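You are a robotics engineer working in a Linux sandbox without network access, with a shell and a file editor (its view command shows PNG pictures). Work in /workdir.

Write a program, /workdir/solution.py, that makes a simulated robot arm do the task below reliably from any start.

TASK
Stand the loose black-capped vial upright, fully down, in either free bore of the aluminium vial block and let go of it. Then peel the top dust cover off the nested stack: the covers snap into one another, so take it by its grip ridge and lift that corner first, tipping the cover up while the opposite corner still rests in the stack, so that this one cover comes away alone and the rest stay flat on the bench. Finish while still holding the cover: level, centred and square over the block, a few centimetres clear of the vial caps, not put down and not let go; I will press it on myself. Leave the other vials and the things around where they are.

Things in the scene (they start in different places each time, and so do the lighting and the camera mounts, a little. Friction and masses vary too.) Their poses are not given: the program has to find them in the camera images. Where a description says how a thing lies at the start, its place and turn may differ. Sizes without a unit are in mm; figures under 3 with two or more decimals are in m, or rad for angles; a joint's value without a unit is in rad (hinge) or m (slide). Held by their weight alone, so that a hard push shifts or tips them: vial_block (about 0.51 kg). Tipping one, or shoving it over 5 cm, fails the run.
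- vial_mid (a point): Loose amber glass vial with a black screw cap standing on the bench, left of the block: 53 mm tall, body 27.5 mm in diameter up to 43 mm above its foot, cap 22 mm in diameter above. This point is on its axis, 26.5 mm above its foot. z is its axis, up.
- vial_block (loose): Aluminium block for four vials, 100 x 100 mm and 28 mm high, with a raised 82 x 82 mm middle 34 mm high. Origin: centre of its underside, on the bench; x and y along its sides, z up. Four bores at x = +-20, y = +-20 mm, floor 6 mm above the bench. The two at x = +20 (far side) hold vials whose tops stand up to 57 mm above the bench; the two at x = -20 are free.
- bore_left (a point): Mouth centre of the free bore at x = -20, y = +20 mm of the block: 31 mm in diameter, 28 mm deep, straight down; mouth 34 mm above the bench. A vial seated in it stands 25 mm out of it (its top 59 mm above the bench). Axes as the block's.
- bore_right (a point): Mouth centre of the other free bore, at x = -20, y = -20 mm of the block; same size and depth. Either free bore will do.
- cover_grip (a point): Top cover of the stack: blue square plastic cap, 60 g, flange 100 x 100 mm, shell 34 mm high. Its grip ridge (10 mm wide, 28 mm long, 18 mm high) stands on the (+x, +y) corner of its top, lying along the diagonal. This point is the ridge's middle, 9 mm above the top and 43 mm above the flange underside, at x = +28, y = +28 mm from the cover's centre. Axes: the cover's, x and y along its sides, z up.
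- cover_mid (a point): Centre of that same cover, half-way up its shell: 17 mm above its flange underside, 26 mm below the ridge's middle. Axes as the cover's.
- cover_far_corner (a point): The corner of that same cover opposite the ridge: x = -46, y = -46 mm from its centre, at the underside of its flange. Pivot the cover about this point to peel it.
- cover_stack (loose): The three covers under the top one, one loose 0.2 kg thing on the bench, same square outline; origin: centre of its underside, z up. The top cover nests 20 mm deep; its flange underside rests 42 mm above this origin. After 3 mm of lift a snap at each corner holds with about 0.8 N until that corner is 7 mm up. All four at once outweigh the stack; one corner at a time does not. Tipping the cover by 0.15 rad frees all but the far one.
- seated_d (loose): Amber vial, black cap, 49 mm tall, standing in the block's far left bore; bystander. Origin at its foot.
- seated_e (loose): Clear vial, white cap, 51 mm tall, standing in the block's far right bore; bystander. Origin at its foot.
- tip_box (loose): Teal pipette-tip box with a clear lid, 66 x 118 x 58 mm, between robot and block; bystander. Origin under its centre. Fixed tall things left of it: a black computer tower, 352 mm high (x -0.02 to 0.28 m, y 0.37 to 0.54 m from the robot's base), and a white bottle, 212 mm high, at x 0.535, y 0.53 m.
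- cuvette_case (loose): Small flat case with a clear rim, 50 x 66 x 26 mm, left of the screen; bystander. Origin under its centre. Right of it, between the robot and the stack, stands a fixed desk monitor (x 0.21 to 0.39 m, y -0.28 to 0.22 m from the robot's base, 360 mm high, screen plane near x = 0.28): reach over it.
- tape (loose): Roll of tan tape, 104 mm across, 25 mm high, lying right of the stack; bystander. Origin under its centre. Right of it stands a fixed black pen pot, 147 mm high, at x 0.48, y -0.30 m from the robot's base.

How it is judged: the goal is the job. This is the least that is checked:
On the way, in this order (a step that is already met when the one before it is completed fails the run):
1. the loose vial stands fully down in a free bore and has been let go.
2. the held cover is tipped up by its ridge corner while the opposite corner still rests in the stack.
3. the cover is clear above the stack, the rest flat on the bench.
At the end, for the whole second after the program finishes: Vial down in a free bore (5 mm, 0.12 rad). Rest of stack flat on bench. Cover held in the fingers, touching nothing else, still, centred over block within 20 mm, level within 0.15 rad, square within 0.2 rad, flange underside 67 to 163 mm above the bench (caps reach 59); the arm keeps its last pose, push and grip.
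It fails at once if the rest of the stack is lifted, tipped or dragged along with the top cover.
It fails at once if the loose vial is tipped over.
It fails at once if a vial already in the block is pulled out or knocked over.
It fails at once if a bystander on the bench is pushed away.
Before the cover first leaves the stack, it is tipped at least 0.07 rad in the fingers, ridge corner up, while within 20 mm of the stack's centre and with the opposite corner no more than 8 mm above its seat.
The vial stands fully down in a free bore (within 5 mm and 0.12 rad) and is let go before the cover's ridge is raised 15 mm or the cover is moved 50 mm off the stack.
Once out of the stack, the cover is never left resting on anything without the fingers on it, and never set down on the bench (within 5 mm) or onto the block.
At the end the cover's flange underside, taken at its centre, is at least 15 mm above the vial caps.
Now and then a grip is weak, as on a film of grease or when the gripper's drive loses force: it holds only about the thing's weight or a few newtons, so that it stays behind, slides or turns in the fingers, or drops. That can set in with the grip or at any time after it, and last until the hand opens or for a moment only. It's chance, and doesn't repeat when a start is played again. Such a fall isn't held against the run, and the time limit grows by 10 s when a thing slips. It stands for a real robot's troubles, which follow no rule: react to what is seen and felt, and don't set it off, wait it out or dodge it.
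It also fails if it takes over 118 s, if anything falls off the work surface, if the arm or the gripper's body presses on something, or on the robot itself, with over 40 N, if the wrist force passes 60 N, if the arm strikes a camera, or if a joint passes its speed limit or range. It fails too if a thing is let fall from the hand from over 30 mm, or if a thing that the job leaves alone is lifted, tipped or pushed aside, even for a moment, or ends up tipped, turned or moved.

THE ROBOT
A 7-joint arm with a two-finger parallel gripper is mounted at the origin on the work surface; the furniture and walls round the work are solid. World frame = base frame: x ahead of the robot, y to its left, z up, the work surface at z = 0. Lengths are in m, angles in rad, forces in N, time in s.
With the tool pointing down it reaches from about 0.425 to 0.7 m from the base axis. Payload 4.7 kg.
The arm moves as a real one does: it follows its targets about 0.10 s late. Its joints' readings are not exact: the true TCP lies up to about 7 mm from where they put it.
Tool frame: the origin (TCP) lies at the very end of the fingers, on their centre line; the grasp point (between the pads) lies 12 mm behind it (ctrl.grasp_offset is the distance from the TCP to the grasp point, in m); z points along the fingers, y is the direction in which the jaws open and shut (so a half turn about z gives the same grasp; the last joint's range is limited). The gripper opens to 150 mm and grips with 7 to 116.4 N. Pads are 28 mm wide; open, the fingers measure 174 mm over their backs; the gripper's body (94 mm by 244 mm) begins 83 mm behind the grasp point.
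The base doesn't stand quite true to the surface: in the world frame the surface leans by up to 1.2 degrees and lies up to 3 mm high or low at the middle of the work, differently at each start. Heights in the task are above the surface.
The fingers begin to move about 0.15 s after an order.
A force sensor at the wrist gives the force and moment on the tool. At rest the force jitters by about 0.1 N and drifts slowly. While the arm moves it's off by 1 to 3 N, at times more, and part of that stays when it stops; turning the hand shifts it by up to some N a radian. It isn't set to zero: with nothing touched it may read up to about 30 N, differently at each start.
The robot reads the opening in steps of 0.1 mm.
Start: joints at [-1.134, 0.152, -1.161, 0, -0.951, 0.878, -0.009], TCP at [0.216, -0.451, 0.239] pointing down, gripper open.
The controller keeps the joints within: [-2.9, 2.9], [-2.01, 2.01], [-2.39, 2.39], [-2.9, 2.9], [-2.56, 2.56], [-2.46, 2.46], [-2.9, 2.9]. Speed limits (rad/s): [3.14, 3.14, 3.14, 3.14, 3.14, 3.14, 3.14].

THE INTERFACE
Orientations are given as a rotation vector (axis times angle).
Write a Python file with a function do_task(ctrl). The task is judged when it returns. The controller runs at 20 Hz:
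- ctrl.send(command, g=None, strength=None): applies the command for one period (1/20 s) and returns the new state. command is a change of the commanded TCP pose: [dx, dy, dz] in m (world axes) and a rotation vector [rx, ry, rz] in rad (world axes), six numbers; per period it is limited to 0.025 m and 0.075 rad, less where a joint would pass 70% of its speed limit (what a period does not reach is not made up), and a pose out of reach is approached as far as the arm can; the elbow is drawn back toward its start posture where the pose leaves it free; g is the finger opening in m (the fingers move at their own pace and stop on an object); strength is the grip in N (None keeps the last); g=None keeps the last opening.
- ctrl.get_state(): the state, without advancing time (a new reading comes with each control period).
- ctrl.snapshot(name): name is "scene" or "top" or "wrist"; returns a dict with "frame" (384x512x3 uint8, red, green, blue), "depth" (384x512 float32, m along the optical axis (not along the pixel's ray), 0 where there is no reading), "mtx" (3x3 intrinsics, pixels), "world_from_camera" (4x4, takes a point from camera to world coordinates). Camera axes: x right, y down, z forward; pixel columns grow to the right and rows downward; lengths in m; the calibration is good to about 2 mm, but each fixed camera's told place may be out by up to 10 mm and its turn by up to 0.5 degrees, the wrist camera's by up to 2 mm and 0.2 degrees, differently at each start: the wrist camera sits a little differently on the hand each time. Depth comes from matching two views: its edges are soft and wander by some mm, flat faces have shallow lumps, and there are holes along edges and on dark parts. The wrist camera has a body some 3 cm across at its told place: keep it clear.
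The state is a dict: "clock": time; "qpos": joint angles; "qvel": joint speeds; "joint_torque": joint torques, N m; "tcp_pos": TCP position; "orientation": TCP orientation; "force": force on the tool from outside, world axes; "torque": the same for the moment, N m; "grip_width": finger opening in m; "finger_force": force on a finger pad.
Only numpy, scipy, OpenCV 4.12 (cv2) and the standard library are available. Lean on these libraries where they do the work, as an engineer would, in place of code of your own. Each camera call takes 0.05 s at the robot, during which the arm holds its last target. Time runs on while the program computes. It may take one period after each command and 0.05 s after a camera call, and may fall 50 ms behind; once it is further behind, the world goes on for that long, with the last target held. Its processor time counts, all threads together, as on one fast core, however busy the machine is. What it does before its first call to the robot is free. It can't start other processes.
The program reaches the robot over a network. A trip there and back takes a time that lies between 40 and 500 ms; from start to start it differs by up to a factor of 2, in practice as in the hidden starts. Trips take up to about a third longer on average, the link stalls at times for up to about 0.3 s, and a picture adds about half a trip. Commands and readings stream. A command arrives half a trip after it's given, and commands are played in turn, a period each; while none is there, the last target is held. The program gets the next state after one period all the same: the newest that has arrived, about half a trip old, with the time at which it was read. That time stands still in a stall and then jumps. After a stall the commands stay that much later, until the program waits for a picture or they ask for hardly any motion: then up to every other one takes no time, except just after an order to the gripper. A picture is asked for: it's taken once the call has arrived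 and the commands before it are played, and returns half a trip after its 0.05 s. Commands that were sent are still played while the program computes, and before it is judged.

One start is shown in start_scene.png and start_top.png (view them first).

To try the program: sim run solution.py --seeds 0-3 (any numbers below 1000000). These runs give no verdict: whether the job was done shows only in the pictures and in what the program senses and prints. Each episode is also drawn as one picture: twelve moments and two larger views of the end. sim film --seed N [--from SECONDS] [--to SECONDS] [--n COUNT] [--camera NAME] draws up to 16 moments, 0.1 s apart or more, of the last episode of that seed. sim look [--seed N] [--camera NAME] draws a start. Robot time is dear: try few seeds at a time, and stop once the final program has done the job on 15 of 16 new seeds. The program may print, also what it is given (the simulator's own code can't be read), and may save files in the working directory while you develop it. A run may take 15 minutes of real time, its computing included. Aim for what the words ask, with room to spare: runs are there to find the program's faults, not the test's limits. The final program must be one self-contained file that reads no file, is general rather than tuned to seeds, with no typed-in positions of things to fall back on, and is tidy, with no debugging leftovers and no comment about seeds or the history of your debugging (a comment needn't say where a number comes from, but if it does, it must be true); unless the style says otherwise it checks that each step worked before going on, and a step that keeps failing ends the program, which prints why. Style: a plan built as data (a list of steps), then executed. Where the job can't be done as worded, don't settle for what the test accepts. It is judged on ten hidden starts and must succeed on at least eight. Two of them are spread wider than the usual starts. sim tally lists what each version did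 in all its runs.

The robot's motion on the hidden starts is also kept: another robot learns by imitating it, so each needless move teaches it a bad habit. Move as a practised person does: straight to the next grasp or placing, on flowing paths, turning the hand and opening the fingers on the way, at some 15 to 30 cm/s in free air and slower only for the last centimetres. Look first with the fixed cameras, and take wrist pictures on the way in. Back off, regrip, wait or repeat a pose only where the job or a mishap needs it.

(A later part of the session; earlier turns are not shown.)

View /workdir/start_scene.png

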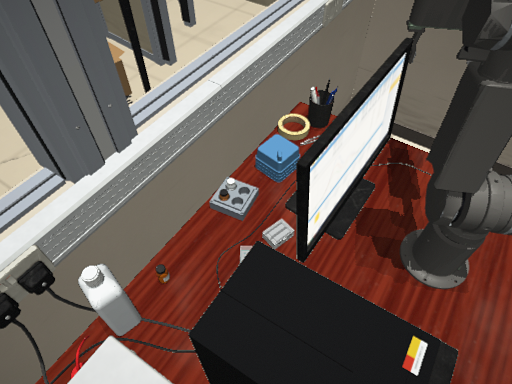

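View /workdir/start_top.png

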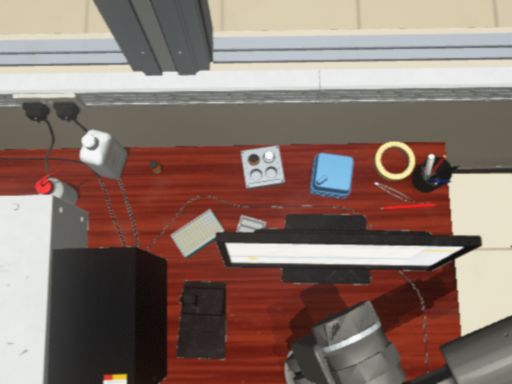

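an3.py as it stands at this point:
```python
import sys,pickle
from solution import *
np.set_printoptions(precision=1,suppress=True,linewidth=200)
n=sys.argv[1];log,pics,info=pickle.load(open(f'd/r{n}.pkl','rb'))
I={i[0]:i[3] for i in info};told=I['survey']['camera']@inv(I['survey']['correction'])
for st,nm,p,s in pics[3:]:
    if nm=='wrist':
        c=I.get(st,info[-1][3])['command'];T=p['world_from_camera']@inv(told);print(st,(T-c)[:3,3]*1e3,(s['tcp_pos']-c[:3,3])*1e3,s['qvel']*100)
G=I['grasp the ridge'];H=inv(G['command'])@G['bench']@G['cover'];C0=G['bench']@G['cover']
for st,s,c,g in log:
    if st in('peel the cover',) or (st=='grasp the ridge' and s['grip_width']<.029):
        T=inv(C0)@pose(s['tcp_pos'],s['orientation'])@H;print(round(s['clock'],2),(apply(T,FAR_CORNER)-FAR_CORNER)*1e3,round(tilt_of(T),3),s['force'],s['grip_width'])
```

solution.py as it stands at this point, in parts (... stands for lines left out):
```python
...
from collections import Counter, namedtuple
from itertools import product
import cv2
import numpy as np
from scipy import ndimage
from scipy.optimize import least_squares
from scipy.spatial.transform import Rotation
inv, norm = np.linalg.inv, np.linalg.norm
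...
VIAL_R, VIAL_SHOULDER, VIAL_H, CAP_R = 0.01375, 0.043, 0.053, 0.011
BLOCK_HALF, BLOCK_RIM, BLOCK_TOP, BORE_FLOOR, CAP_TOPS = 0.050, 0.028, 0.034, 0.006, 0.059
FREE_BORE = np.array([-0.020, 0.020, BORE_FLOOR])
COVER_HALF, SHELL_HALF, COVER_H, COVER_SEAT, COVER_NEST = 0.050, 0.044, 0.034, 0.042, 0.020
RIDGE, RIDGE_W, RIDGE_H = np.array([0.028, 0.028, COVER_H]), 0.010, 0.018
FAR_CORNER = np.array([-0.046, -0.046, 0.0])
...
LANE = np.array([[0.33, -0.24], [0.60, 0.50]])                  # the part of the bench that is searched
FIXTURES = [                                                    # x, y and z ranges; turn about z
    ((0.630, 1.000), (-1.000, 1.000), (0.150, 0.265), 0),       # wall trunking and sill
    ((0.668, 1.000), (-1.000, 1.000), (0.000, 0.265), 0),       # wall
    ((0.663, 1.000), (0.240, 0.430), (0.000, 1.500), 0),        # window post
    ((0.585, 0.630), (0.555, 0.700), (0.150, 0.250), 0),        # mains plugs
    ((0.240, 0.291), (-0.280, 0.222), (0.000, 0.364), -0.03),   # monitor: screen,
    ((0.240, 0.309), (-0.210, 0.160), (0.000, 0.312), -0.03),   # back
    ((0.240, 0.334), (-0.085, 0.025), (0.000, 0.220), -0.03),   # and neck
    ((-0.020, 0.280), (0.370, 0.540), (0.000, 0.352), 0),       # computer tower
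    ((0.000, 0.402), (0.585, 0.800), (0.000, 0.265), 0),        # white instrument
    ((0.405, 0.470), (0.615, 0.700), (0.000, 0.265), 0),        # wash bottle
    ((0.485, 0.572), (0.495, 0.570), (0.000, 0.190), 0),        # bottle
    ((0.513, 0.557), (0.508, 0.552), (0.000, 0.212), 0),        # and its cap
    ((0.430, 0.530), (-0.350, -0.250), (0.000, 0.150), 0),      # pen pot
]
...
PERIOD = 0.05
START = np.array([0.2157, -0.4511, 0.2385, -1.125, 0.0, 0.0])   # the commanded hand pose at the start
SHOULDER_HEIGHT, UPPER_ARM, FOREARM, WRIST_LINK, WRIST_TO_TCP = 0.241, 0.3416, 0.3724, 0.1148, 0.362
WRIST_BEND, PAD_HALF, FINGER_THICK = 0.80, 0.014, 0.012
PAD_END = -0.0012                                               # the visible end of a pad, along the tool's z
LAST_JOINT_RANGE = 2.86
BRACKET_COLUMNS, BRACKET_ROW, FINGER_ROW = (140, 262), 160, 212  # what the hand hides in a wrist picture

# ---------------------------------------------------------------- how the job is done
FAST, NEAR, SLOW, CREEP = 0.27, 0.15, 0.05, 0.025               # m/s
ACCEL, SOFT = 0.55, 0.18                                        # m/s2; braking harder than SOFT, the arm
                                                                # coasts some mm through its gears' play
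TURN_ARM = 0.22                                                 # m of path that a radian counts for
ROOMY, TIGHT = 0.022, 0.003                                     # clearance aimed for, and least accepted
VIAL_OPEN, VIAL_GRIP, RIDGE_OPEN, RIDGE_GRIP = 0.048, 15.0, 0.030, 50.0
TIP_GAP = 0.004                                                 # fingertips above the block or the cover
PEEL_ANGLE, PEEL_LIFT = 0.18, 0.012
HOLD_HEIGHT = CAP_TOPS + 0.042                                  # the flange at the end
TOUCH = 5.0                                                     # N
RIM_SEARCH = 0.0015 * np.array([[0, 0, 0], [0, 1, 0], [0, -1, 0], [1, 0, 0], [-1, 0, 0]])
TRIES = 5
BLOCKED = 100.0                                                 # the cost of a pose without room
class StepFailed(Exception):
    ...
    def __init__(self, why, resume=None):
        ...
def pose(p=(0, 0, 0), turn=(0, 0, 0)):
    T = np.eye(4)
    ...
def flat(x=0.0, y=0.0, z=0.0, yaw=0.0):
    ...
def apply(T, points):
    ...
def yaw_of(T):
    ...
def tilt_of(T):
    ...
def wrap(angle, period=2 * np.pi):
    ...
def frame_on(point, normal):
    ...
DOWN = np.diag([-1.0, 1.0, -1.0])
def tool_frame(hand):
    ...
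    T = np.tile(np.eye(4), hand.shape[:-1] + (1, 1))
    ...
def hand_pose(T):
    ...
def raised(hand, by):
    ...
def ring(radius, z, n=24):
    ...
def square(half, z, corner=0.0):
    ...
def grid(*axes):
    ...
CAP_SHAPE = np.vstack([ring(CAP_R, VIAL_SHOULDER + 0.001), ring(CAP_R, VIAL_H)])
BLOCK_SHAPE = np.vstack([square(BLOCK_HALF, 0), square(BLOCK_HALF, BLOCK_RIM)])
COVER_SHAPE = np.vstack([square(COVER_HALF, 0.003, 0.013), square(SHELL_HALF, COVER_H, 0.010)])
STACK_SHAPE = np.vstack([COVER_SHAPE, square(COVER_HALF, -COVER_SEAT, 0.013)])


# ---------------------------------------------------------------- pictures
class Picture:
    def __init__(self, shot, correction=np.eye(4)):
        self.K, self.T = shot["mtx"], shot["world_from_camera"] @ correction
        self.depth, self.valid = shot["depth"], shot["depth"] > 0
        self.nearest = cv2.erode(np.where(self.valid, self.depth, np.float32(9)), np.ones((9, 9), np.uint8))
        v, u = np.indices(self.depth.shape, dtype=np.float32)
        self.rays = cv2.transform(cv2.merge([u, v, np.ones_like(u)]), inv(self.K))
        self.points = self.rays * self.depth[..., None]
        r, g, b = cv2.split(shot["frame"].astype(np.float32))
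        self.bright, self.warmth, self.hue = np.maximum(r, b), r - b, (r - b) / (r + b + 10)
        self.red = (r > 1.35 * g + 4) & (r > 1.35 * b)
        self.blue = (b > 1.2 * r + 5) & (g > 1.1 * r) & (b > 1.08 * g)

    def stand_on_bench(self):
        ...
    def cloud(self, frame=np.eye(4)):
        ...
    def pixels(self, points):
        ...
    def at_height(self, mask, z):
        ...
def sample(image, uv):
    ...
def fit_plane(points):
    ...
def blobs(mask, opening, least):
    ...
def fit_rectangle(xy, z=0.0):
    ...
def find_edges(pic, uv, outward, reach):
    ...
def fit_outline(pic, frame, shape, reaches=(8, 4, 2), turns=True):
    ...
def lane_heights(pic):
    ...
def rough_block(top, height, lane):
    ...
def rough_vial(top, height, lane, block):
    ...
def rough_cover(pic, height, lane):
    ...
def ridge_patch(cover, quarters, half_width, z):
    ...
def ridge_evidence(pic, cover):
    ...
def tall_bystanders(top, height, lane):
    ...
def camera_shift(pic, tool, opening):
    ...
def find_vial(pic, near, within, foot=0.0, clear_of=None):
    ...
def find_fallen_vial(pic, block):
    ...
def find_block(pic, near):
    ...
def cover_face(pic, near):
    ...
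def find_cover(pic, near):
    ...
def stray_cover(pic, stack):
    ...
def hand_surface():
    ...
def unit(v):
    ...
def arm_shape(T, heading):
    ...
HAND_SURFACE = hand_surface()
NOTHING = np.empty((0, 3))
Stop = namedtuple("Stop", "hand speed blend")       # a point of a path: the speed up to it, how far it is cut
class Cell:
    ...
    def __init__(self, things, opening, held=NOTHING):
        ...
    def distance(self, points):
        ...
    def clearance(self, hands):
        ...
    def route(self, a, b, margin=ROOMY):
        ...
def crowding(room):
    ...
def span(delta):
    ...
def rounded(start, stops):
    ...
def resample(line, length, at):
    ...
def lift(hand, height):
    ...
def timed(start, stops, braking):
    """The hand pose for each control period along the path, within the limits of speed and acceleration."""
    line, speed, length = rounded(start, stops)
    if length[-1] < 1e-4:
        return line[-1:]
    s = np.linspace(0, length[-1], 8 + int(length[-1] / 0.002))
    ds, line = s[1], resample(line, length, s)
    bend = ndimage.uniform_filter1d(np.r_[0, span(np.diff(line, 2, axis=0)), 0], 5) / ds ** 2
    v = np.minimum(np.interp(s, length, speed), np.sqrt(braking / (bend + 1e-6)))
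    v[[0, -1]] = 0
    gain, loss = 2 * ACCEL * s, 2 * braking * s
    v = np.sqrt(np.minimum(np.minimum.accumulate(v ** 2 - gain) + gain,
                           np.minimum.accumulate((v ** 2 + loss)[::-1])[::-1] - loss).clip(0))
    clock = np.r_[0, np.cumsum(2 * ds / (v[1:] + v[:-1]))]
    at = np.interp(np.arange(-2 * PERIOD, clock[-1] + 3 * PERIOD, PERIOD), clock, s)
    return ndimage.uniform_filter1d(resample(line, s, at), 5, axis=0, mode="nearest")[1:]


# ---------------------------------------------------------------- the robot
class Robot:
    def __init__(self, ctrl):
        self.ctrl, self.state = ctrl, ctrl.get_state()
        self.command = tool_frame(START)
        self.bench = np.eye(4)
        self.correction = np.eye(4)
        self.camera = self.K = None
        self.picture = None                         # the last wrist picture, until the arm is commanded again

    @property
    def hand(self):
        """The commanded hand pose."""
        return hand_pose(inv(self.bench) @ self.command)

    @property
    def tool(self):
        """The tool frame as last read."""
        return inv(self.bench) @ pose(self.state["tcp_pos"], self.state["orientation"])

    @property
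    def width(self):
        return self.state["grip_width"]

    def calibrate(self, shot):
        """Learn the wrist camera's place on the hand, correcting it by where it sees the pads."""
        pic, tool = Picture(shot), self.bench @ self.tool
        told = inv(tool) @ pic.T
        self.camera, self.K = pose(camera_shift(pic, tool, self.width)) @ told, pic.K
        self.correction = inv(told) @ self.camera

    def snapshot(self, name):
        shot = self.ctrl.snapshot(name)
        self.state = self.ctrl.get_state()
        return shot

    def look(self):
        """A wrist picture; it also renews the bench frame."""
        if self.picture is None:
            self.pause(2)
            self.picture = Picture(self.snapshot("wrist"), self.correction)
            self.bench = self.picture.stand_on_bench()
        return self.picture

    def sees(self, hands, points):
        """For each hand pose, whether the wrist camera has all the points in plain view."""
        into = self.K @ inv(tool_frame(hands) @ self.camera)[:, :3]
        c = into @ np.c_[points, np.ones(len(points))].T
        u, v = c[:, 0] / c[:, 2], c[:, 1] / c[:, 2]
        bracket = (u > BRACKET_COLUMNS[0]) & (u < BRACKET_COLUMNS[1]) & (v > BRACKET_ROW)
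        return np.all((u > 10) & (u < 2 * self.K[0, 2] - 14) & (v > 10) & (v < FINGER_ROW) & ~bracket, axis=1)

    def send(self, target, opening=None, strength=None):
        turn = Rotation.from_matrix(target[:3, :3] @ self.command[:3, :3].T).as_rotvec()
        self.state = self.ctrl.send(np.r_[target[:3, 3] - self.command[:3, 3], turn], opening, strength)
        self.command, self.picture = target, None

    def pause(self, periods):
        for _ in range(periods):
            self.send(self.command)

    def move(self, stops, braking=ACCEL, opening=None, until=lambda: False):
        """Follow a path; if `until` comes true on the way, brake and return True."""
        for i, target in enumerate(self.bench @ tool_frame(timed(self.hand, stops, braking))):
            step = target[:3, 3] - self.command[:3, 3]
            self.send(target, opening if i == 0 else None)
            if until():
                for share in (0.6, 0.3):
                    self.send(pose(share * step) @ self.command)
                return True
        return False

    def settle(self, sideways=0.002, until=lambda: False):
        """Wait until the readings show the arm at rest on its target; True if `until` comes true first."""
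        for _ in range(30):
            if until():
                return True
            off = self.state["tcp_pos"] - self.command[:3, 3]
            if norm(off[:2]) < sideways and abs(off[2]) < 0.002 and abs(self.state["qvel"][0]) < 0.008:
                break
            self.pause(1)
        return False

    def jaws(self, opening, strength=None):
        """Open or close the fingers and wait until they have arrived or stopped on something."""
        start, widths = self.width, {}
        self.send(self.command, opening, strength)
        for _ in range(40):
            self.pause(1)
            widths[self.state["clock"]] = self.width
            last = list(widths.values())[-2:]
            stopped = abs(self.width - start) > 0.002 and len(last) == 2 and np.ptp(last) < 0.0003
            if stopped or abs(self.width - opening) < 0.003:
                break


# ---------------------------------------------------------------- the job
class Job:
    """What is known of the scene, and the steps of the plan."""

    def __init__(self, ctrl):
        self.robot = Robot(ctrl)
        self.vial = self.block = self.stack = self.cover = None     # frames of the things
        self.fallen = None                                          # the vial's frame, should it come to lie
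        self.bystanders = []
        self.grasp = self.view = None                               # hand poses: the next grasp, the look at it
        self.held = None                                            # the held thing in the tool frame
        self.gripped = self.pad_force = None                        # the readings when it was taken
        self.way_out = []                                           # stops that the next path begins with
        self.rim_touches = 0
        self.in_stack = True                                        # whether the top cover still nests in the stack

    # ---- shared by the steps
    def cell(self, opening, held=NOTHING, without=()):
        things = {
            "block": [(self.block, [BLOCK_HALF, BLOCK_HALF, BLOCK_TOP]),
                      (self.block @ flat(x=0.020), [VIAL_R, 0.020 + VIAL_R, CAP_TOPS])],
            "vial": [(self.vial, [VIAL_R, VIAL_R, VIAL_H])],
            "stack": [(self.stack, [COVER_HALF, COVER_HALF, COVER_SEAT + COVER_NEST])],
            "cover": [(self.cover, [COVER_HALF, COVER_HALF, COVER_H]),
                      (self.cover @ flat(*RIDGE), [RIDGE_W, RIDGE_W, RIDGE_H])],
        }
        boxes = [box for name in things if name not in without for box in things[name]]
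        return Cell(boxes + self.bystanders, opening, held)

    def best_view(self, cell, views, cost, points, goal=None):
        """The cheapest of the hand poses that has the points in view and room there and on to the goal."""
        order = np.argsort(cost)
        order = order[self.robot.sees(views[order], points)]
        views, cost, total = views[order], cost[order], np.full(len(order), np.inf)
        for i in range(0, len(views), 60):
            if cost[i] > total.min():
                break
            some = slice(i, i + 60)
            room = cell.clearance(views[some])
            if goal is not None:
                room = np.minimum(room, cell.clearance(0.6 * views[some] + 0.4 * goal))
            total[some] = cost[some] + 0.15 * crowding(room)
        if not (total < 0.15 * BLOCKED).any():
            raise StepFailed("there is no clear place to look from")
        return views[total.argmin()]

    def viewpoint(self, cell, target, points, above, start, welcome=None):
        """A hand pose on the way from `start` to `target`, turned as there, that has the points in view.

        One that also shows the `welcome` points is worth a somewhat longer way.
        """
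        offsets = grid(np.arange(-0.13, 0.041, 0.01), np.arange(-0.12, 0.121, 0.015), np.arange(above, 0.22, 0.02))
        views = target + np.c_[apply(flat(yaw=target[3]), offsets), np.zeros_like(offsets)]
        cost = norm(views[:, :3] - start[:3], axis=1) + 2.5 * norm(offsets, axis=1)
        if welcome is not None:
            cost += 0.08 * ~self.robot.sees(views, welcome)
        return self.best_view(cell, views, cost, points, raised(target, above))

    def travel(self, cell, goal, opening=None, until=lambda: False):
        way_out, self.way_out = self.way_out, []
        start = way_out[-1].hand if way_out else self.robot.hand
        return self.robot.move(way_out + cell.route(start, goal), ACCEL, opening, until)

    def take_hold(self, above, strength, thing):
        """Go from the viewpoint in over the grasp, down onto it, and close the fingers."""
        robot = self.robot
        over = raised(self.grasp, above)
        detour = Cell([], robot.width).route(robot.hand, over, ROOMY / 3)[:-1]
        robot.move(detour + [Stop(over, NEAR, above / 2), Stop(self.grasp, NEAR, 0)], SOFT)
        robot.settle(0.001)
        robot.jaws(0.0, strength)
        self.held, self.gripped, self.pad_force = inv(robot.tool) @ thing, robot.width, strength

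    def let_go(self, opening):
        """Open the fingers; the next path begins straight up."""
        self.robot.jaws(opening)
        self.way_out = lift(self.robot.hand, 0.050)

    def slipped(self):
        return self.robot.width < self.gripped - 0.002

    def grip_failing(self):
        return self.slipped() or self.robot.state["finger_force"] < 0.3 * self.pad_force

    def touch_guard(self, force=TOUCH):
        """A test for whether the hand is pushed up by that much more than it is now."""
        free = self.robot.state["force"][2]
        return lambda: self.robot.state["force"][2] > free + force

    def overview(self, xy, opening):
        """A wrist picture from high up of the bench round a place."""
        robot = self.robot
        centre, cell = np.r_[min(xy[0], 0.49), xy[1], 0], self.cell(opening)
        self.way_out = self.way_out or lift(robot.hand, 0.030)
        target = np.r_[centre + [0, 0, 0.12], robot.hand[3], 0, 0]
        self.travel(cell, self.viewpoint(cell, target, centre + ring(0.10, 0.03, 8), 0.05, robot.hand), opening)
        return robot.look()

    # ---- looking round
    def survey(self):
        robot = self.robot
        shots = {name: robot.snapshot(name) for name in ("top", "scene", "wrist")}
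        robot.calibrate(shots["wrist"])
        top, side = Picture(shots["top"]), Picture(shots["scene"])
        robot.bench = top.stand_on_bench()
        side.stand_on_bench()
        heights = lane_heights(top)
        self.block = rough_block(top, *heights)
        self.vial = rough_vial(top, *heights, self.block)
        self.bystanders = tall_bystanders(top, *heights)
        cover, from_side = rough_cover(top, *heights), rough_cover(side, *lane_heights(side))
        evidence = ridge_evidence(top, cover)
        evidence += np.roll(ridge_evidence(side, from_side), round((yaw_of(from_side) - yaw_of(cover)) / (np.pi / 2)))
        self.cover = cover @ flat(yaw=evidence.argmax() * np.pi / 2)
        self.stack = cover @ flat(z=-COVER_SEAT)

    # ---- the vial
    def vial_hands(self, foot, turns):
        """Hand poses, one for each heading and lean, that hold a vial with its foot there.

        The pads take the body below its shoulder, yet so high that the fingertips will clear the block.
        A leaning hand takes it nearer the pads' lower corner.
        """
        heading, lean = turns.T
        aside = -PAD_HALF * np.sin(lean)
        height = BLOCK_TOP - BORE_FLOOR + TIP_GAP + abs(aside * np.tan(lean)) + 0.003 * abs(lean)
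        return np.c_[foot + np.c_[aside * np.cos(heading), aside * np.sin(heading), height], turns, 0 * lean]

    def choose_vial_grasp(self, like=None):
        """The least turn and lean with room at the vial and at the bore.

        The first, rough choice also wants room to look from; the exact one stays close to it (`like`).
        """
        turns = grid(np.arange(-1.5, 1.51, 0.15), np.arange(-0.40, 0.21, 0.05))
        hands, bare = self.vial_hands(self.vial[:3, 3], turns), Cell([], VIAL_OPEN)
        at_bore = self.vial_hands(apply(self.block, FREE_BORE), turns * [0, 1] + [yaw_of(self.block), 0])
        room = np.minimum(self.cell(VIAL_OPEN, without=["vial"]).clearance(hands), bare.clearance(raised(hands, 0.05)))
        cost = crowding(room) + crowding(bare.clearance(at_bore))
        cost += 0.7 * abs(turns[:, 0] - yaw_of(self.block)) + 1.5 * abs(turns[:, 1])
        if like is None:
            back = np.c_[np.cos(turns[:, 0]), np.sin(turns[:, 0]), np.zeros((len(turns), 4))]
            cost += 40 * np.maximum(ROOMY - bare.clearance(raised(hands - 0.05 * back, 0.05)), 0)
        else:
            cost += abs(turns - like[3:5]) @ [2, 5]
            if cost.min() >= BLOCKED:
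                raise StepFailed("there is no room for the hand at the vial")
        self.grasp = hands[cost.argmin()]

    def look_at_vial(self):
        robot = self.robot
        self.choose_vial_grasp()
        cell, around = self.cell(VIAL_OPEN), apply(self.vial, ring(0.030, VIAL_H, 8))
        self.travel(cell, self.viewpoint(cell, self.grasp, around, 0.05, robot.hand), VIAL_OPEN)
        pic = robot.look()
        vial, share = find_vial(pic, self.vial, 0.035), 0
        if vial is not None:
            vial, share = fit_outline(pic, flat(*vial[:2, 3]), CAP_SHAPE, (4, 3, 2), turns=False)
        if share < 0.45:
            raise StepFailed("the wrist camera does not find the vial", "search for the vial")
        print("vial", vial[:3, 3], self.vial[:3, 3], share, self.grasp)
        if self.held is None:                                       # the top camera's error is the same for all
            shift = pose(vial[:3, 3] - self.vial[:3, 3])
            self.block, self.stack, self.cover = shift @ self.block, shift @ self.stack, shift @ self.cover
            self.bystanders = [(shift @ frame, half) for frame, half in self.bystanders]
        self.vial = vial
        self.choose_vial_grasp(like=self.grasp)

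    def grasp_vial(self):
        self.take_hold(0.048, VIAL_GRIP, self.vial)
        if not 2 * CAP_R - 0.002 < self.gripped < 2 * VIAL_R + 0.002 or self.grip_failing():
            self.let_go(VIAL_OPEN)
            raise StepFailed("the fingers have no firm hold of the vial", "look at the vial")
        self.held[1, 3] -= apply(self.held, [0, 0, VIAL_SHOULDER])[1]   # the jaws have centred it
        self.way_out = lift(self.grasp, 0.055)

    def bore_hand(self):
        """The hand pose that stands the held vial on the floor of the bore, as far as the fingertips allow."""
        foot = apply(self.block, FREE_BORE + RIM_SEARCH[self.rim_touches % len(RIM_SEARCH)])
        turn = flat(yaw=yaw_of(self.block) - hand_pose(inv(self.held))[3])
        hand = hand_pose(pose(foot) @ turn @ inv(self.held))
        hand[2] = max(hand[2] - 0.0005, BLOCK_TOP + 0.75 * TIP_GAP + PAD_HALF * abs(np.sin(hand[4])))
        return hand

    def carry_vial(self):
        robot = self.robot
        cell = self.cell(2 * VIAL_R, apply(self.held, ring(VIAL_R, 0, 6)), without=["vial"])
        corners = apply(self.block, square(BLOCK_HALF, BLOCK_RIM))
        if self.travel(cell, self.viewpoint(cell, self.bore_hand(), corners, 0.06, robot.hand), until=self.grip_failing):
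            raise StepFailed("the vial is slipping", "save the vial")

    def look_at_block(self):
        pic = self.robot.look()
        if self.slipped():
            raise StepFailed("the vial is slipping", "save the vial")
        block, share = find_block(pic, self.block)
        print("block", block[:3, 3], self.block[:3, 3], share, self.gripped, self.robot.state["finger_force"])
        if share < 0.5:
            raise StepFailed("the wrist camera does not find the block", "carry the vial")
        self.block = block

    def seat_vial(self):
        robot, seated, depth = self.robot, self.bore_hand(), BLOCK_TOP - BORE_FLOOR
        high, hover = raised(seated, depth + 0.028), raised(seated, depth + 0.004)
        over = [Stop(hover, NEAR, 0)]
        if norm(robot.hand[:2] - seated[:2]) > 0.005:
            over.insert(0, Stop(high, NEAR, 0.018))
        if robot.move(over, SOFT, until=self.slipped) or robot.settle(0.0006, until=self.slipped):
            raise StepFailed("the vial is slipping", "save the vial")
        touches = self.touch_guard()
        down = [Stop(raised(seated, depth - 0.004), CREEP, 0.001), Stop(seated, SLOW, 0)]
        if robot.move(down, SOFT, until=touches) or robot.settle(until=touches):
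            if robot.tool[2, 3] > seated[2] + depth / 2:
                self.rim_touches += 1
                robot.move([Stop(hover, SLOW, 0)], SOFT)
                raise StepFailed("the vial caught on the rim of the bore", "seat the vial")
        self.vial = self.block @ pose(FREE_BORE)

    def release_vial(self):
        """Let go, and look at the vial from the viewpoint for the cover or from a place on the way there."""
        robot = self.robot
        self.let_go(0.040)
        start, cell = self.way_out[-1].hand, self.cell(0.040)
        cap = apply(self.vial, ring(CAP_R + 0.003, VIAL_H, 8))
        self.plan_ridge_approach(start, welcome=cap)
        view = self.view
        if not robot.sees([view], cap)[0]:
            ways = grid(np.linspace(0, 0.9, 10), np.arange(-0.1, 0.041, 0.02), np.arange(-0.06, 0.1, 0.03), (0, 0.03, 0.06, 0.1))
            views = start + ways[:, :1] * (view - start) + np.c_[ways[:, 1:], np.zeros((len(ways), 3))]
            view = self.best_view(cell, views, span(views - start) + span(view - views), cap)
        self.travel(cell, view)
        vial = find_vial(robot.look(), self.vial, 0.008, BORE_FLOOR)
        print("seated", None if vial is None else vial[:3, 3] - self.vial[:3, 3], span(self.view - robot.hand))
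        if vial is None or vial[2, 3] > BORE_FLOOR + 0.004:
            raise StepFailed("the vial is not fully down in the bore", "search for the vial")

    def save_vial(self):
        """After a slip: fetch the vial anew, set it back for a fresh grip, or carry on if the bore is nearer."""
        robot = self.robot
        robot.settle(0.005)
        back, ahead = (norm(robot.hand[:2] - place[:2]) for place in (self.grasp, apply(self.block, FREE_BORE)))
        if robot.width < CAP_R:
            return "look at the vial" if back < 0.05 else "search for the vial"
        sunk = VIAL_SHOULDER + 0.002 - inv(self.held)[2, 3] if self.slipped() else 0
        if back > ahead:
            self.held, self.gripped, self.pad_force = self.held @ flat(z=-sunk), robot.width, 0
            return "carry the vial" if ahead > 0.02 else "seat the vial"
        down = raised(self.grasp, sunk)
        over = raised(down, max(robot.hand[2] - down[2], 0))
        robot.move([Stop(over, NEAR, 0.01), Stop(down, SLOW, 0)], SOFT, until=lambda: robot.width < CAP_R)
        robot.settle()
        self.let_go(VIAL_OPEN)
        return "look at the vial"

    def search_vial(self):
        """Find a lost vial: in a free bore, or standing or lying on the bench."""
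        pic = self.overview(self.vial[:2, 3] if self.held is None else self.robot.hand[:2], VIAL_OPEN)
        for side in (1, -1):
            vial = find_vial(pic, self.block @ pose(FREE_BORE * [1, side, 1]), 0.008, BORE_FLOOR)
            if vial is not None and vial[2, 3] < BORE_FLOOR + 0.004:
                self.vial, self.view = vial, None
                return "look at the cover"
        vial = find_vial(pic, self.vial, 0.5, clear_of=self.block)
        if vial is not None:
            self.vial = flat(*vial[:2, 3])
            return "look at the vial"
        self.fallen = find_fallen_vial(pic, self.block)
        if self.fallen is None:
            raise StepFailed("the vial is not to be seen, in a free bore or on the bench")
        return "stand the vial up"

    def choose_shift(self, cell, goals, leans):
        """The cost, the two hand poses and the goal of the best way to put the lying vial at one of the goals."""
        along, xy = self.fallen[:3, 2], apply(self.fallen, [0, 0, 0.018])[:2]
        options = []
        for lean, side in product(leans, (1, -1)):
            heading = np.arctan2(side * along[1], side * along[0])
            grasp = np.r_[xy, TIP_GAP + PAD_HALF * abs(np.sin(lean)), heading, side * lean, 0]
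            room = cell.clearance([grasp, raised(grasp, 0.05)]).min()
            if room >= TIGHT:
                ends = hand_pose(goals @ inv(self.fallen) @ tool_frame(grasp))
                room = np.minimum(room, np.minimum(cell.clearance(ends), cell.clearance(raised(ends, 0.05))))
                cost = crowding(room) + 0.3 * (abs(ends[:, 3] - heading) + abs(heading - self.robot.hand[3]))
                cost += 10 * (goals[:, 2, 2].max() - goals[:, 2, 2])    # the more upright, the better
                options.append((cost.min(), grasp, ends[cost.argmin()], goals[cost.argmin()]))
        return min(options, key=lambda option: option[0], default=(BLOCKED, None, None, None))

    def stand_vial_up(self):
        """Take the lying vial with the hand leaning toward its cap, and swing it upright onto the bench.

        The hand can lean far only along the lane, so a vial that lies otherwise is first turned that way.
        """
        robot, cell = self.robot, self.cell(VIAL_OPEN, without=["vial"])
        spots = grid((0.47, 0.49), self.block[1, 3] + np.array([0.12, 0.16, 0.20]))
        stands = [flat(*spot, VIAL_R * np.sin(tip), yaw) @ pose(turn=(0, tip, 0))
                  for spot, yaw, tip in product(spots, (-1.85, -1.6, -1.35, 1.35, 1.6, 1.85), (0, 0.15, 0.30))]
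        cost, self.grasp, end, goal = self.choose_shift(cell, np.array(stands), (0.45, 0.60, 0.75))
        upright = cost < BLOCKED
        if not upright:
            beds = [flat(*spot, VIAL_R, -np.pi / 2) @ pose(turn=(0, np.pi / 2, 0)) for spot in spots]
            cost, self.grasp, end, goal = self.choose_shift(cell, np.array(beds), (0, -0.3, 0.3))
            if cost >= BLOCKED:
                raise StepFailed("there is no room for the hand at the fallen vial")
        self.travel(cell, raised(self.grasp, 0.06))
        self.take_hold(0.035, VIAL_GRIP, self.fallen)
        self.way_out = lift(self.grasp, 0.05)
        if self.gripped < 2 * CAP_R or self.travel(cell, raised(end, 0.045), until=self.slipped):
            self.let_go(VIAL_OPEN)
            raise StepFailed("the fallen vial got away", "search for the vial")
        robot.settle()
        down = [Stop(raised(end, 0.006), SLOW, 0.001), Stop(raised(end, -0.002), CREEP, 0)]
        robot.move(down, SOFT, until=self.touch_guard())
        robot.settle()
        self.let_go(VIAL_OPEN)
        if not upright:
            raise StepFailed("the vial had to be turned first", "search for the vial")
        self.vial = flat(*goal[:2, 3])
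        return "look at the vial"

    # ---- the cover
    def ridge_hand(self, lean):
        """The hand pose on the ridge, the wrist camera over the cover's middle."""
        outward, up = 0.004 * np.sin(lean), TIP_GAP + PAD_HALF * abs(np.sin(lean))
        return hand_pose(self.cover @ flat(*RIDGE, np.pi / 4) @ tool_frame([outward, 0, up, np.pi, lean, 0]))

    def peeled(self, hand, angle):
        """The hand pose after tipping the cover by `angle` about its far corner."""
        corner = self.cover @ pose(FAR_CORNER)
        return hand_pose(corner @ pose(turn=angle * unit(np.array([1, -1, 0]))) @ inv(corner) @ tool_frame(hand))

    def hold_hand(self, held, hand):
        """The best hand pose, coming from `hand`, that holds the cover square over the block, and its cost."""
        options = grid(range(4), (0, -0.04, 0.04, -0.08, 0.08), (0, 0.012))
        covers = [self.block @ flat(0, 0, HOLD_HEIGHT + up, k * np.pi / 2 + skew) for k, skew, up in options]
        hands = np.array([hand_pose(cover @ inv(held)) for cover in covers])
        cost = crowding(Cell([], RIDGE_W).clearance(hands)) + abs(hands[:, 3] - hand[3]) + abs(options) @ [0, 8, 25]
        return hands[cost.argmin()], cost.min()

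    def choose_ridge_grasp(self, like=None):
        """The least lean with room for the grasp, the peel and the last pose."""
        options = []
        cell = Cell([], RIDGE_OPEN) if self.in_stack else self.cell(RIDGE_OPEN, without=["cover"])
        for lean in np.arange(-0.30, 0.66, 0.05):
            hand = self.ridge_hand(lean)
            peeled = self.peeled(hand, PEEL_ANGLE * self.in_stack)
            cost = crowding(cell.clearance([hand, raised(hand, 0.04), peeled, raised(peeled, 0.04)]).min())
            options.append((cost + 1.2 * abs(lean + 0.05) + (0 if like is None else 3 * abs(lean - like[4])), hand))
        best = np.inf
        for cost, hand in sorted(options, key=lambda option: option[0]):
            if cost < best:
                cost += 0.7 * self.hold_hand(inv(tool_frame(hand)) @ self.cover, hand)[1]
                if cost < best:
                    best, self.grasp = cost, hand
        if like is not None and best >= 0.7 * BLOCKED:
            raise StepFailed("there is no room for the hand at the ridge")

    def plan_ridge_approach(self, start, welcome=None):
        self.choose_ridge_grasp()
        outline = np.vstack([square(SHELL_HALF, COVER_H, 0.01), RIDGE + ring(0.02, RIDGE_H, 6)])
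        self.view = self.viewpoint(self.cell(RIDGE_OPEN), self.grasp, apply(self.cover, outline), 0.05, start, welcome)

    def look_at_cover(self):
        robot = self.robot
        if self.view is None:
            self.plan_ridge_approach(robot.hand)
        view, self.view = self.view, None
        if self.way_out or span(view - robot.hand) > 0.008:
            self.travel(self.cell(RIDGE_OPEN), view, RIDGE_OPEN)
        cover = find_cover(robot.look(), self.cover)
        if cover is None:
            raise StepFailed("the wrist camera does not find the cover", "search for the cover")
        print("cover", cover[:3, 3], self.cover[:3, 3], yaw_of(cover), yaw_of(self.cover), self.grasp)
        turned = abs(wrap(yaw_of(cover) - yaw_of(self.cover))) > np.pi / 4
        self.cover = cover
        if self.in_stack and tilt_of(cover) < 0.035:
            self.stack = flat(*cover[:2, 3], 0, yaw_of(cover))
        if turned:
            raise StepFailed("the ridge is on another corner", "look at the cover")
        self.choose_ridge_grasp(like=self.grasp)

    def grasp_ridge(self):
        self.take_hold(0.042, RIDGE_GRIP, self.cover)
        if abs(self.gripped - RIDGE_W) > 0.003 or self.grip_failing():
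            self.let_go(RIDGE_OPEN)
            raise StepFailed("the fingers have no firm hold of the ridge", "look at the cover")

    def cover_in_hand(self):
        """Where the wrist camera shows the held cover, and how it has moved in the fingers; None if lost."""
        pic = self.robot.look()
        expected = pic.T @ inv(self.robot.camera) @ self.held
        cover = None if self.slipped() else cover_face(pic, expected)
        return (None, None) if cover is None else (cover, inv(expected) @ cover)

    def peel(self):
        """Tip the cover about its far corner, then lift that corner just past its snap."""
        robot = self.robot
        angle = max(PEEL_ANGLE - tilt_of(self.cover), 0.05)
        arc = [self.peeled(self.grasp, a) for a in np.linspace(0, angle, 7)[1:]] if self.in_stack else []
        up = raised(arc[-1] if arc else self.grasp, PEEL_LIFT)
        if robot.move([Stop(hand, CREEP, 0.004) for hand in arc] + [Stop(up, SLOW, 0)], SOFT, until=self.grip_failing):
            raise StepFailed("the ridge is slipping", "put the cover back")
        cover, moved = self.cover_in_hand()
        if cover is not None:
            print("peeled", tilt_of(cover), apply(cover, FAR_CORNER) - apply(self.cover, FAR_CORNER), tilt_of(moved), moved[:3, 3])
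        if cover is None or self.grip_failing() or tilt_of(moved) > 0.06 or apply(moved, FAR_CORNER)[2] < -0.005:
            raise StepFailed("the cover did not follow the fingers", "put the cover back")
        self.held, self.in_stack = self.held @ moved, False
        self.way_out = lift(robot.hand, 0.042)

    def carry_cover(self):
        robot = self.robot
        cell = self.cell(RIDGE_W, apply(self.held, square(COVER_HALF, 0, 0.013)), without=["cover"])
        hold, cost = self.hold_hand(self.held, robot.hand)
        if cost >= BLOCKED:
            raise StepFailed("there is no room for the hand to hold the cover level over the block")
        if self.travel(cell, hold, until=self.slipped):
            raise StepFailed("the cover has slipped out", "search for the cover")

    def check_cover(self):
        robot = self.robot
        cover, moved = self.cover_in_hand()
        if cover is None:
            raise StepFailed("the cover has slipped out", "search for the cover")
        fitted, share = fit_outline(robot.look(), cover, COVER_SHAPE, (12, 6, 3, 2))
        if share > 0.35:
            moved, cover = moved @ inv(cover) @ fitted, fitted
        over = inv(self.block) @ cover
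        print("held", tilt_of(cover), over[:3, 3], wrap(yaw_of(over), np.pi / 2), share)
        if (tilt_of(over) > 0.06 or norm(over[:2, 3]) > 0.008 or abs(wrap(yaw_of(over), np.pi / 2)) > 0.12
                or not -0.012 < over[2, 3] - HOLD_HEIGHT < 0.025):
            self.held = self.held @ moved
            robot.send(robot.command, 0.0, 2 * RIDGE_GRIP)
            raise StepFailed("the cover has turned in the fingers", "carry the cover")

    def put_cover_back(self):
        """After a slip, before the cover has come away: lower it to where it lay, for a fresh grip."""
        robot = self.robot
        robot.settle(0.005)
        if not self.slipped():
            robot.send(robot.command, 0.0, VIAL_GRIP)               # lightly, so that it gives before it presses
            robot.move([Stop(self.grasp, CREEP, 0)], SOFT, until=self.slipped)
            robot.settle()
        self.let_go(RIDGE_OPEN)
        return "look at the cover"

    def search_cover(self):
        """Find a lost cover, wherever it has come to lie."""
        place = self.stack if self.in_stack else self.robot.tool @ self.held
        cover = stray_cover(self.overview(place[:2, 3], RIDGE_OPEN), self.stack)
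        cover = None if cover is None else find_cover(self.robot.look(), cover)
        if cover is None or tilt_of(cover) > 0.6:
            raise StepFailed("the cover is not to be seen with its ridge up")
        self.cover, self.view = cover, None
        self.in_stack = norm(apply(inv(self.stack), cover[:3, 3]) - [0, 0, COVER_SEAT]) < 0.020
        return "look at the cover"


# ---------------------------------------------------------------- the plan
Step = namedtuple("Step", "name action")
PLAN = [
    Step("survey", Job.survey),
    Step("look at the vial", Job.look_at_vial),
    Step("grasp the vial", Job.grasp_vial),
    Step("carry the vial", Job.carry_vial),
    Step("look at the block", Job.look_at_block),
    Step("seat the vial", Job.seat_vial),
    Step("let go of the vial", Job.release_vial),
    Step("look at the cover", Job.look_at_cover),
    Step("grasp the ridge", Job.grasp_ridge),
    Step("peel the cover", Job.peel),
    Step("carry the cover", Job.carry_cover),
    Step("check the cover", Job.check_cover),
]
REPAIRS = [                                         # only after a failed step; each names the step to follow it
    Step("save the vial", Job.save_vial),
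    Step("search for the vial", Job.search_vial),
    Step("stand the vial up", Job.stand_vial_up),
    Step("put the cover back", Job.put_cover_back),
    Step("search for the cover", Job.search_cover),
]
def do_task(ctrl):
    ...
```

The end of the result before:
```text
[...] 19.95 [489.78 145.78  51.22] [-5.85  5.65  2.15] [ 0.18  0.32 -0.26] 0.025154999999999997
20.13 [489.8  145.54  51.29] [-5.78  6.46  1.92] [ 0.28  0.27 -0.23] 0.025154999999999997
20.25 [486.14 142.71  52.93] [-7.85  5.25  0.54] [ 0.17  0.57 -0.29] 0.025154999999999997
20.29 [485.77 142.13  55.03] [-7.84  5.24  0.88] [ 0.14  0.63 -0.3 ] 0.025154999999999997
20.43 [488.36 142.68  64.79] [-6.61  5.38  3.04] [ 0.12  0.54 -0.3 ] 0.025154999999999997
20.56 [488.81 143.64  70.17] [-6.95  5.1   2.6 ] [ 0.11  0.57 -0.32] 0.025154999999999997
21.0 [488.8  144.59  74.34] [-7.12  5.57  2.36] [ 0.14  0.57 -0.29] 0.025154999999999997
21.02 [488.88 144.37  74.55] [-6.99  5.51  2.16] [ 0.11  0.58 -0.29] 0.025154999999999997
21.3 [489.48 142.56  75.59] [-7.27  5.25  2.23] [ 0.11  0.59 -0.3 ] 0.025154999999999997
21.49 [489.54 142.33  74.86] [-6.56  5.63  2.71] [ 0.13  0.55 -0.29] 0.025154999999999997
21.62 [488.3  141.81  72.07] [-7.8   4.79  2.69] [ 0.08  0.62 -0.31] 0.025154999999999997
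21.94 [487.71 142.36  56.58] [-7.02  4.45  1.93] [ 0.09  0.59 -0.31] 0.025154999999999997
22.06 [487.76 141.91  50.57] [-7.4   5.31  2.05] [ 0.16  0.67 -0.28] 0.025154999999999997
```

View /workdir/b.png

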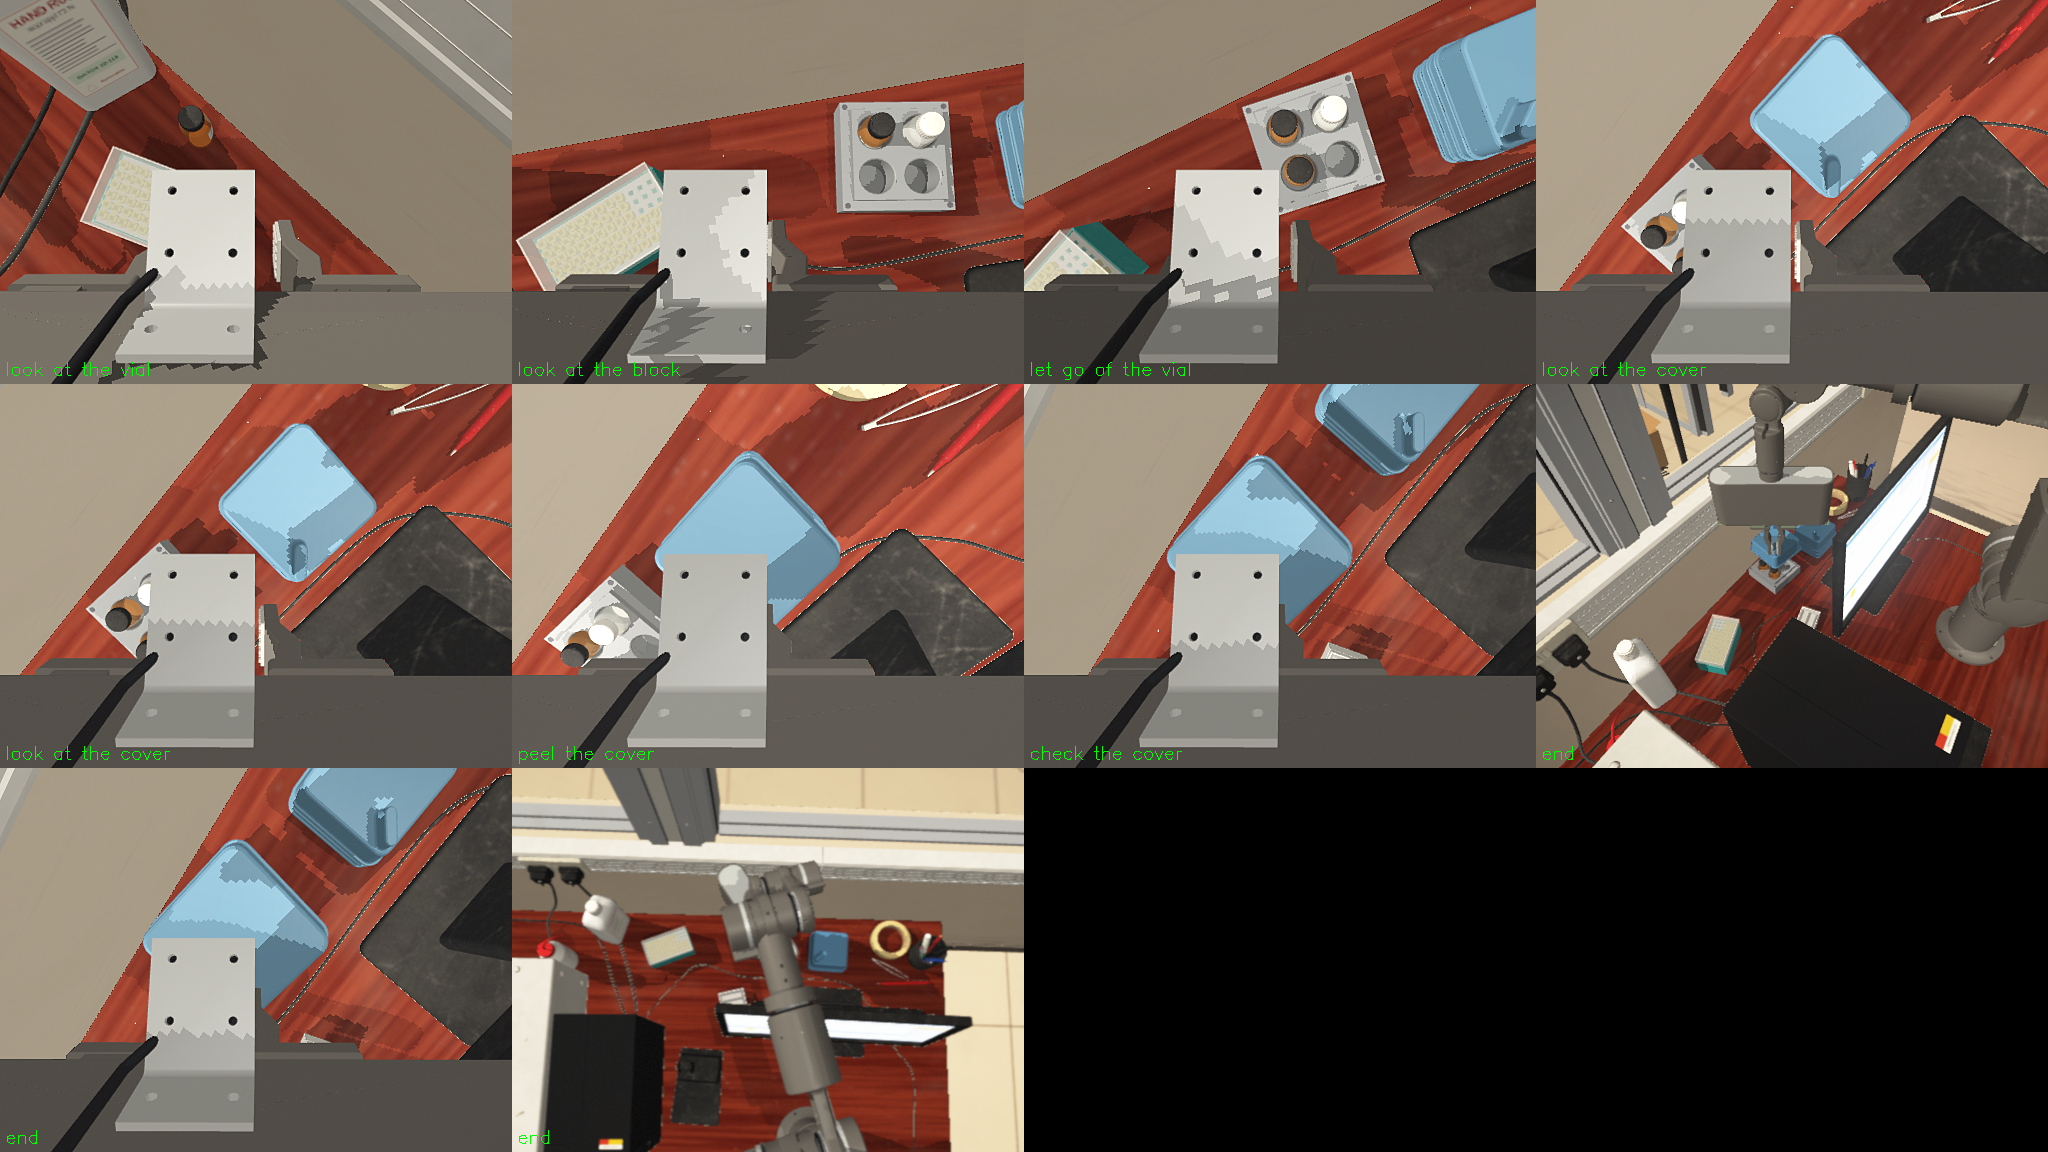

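```bash
cd /workdir; export OMP_NUM_THREADS=1 OPENBLAS_NUM_THREADS=1; python3 - <<'E'
import re
s=open('solution.py').read()
def rep(a,b):
    global s
    assert s.count(a)==1,a
    s=s.replace(a,b)
i=s.index("        touches = self.touch_guard()\n");j=s.index("    def release_vial")
s=s[:i]+'''        touches = self.touch_guard()
        for down in ([Stop(raised(seated, depth - 0.008), CREEP, 0.001), Stop(seated, SLOW, 0)], [Stop(seated, CREEP, 0)]):
            if not (robot.move(down, SOFT, until=touches) or robot.settle(until=touches)):
                break
            if robot.tool[2, 3] < seated[2] + depth / 2:            # so deep, it is the floor
                break
            robot.settle(until=lambda: not touches())               # a vial that only grazed the rim slides in
            if touches() or len(down) == 1:
                self.rim_touches += 1
                robot.move([Stop(hover, SLOW, 0)], SOFT)
                raise StepFailed("the vial caught on the rim of the bore", "seat the vial")
        self.vial = self.block @ pose(FREE_BORE)

'''+s[j:]
rep("0.048, 15.0, 0.030","0.048, 13.0, 0.030")
s=s.replace(", 0.008, BORE_FLOOR)",", 0.011, BORE_FLOOR)")
rep('''        if cover is not None:
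            print("peeled", tilt_of(cover), apply(cover, FAR_CORNER) - apply(self.cover, FAR_CORNER), tilt_of(moved), moved[:3, 3])
''','')
s=re.sub(r'\n +print\("(vial|block|seated|cover|held)", .*','',s)
rep('''            raise StepFailed("the cover has turned in the fingers", "carry the cover")
''','''            raise StepFailed("the cover has turned in the fingers", "carry the cover")
        print(f"The cover is {1000 * (over[2, 3] - CAP_TOPS):.0f} mm above the caps, {1000 * norm(over[:2, 3]):.0f} mm "
              f"off centre, {tilt_of(over):.2f} rad off level and {abs(skew):.2f} rad off square.")
''')
rep('''        if (tilt_of(over) > 0.06 or norm(over[:2, 3]) > 0.008 or abs(wrap(yaw_of(over), np.pi / 2)) > 0.12
                or not -0.012 < over[2, 3] - HOLD_HEIGHT < 0.025):''','''        skew, high = wrap(yaw_of(over), np.pi / 2), over[2, 3] - HOLD_HEIGHT
        if tilt_of(over) > 0.06 or norm(over[:2, 3]) > 0.010 or abs(skew) > 0.12 or not -0.012 < high < 0.025:''')
open('solution.py','w').write(s)
E
cat > t9.py <<'E'
from solution import *
import pickle
np.set_printoptions(precision=3,suppress=True,linewidth=200)
log,pics=pickle.load(open('d/ex.pkl','rb'))
for i in(1,5,6):
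    w=Picture(pics[i]['wrist']);w.stand_on_bench();p=w.cloud()[w.depth>.15];p=p[(abs(p[:,0]-.48)<.09)&(abs(p[:,1]+.32)<.08)&(p[:,2]>.1)&(p[:,2]<.25)];print(np.percentile(p,[1,99,99.8],axis=0).T)
for n in (3,4,6,8):
  log,pics,info=pickle.load(open(f'd/r{n}.pkl','rb'));I={i[0]:i[3] for i in info}
  for st in('peel the cover','check the cover'):
    w=Picture([p for s,_,p,_2 in pics if s==st][-1],I['survey']['correction']);w.stand_on_bench();tool=w.T@inv(I['survey']['camera']);H=I['grasp the ridge']['held'];o=[]
    for a in(.15,.3,.45,.6):
        R=pose((0,0,-.005))@pose(turn=(0,-a,0))@pose((0,0,.005));pri=tool@R@H
        c=cover_face(w,pri)
        if c is None: o.append(None);continue
        c2,sh=fit_outline(w,c,COVER_SHAPE,(12,6,3,2));e=inv(tool@H)@c2;o.append((round(float(apply(inv(tool@H)@pri,FAR_CORNER)[2]),3),round(float(tilt_of(e)),2),round(float(norm(e[:3,3])*1e3)),round(float(sh),2)))
    print(n,st,o)
E
python3 t9.py
```

```text
[[ 0.399  0.506  0.507]
 [-0.325 -0.255 -0.247]
 [ 0.1    0.186  0.235]]
[[ 0.437  0.503  0.504]
 [-0.318 -0.252 -0.252]
 [ 0.1    0.141  0.143]]
[[ 0.432  0.507  0.508]
 [-0.312 -0.252 -0.25 ]
 [ 0.1    0.143  0.191]]
3 peel the cover [(0.016, 0.0, 7, 0.19), (0.033, 0.0, 7, 0.24), (0.05, 0.01, 8, 0.28), (0.067, 0.01, 10, 0.38)]
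3 check the cover [(0.016, 0.0, 4, 0.53), (0.033, 0.0, 4, 0.53), (0.05, 0.0, 4, 0.53), (0.067, 0.01, 7, 0.23)]
4 peel the cover [(0.016, 0.0, 3, 0.58), (0.033, 0.0, 3, 0.58), (0.05, 0.0, 3, 0.57), (0.067, 0.0, 13, 0.2)]
4 check the cover [(0.016, 0.0, 1, 0.71), (0.033, 0.0, 1, 0.71), (0.05, 0.0, 1, 0.71), (0.067, 0.0, 14, 0.0)]
6 peel the cover [(0.016, 0.0, 1, 0.32), (0.033, 0.0, 6, 0.15), (0.05, 0.01, 11, 0.0), (0.067, 0.01, 15, 0.31)]
6 check the cover [(0.016, 0.0, 1, 0.58), (0.033, 0.0, 10, 0.46), (0.05, 0.01, 10, 0.46), (0.067, 0.01, 16, 0.0)]
8 peel the cover [(0.016, 0.0, 1, 0.33), (0.033, 0.0, 1, 0.33), (0.05, 0.01, 18, 0.29), (0.067, 0.01, 18, 0.3)]
8 check the cover [(0.016, 0.0, 1, 0.71), (0.033, 0.0, 8, 0.0), (0.05, 0.01, 8, 0.0), (0.067, 0.01, 15, 0.0)]
```

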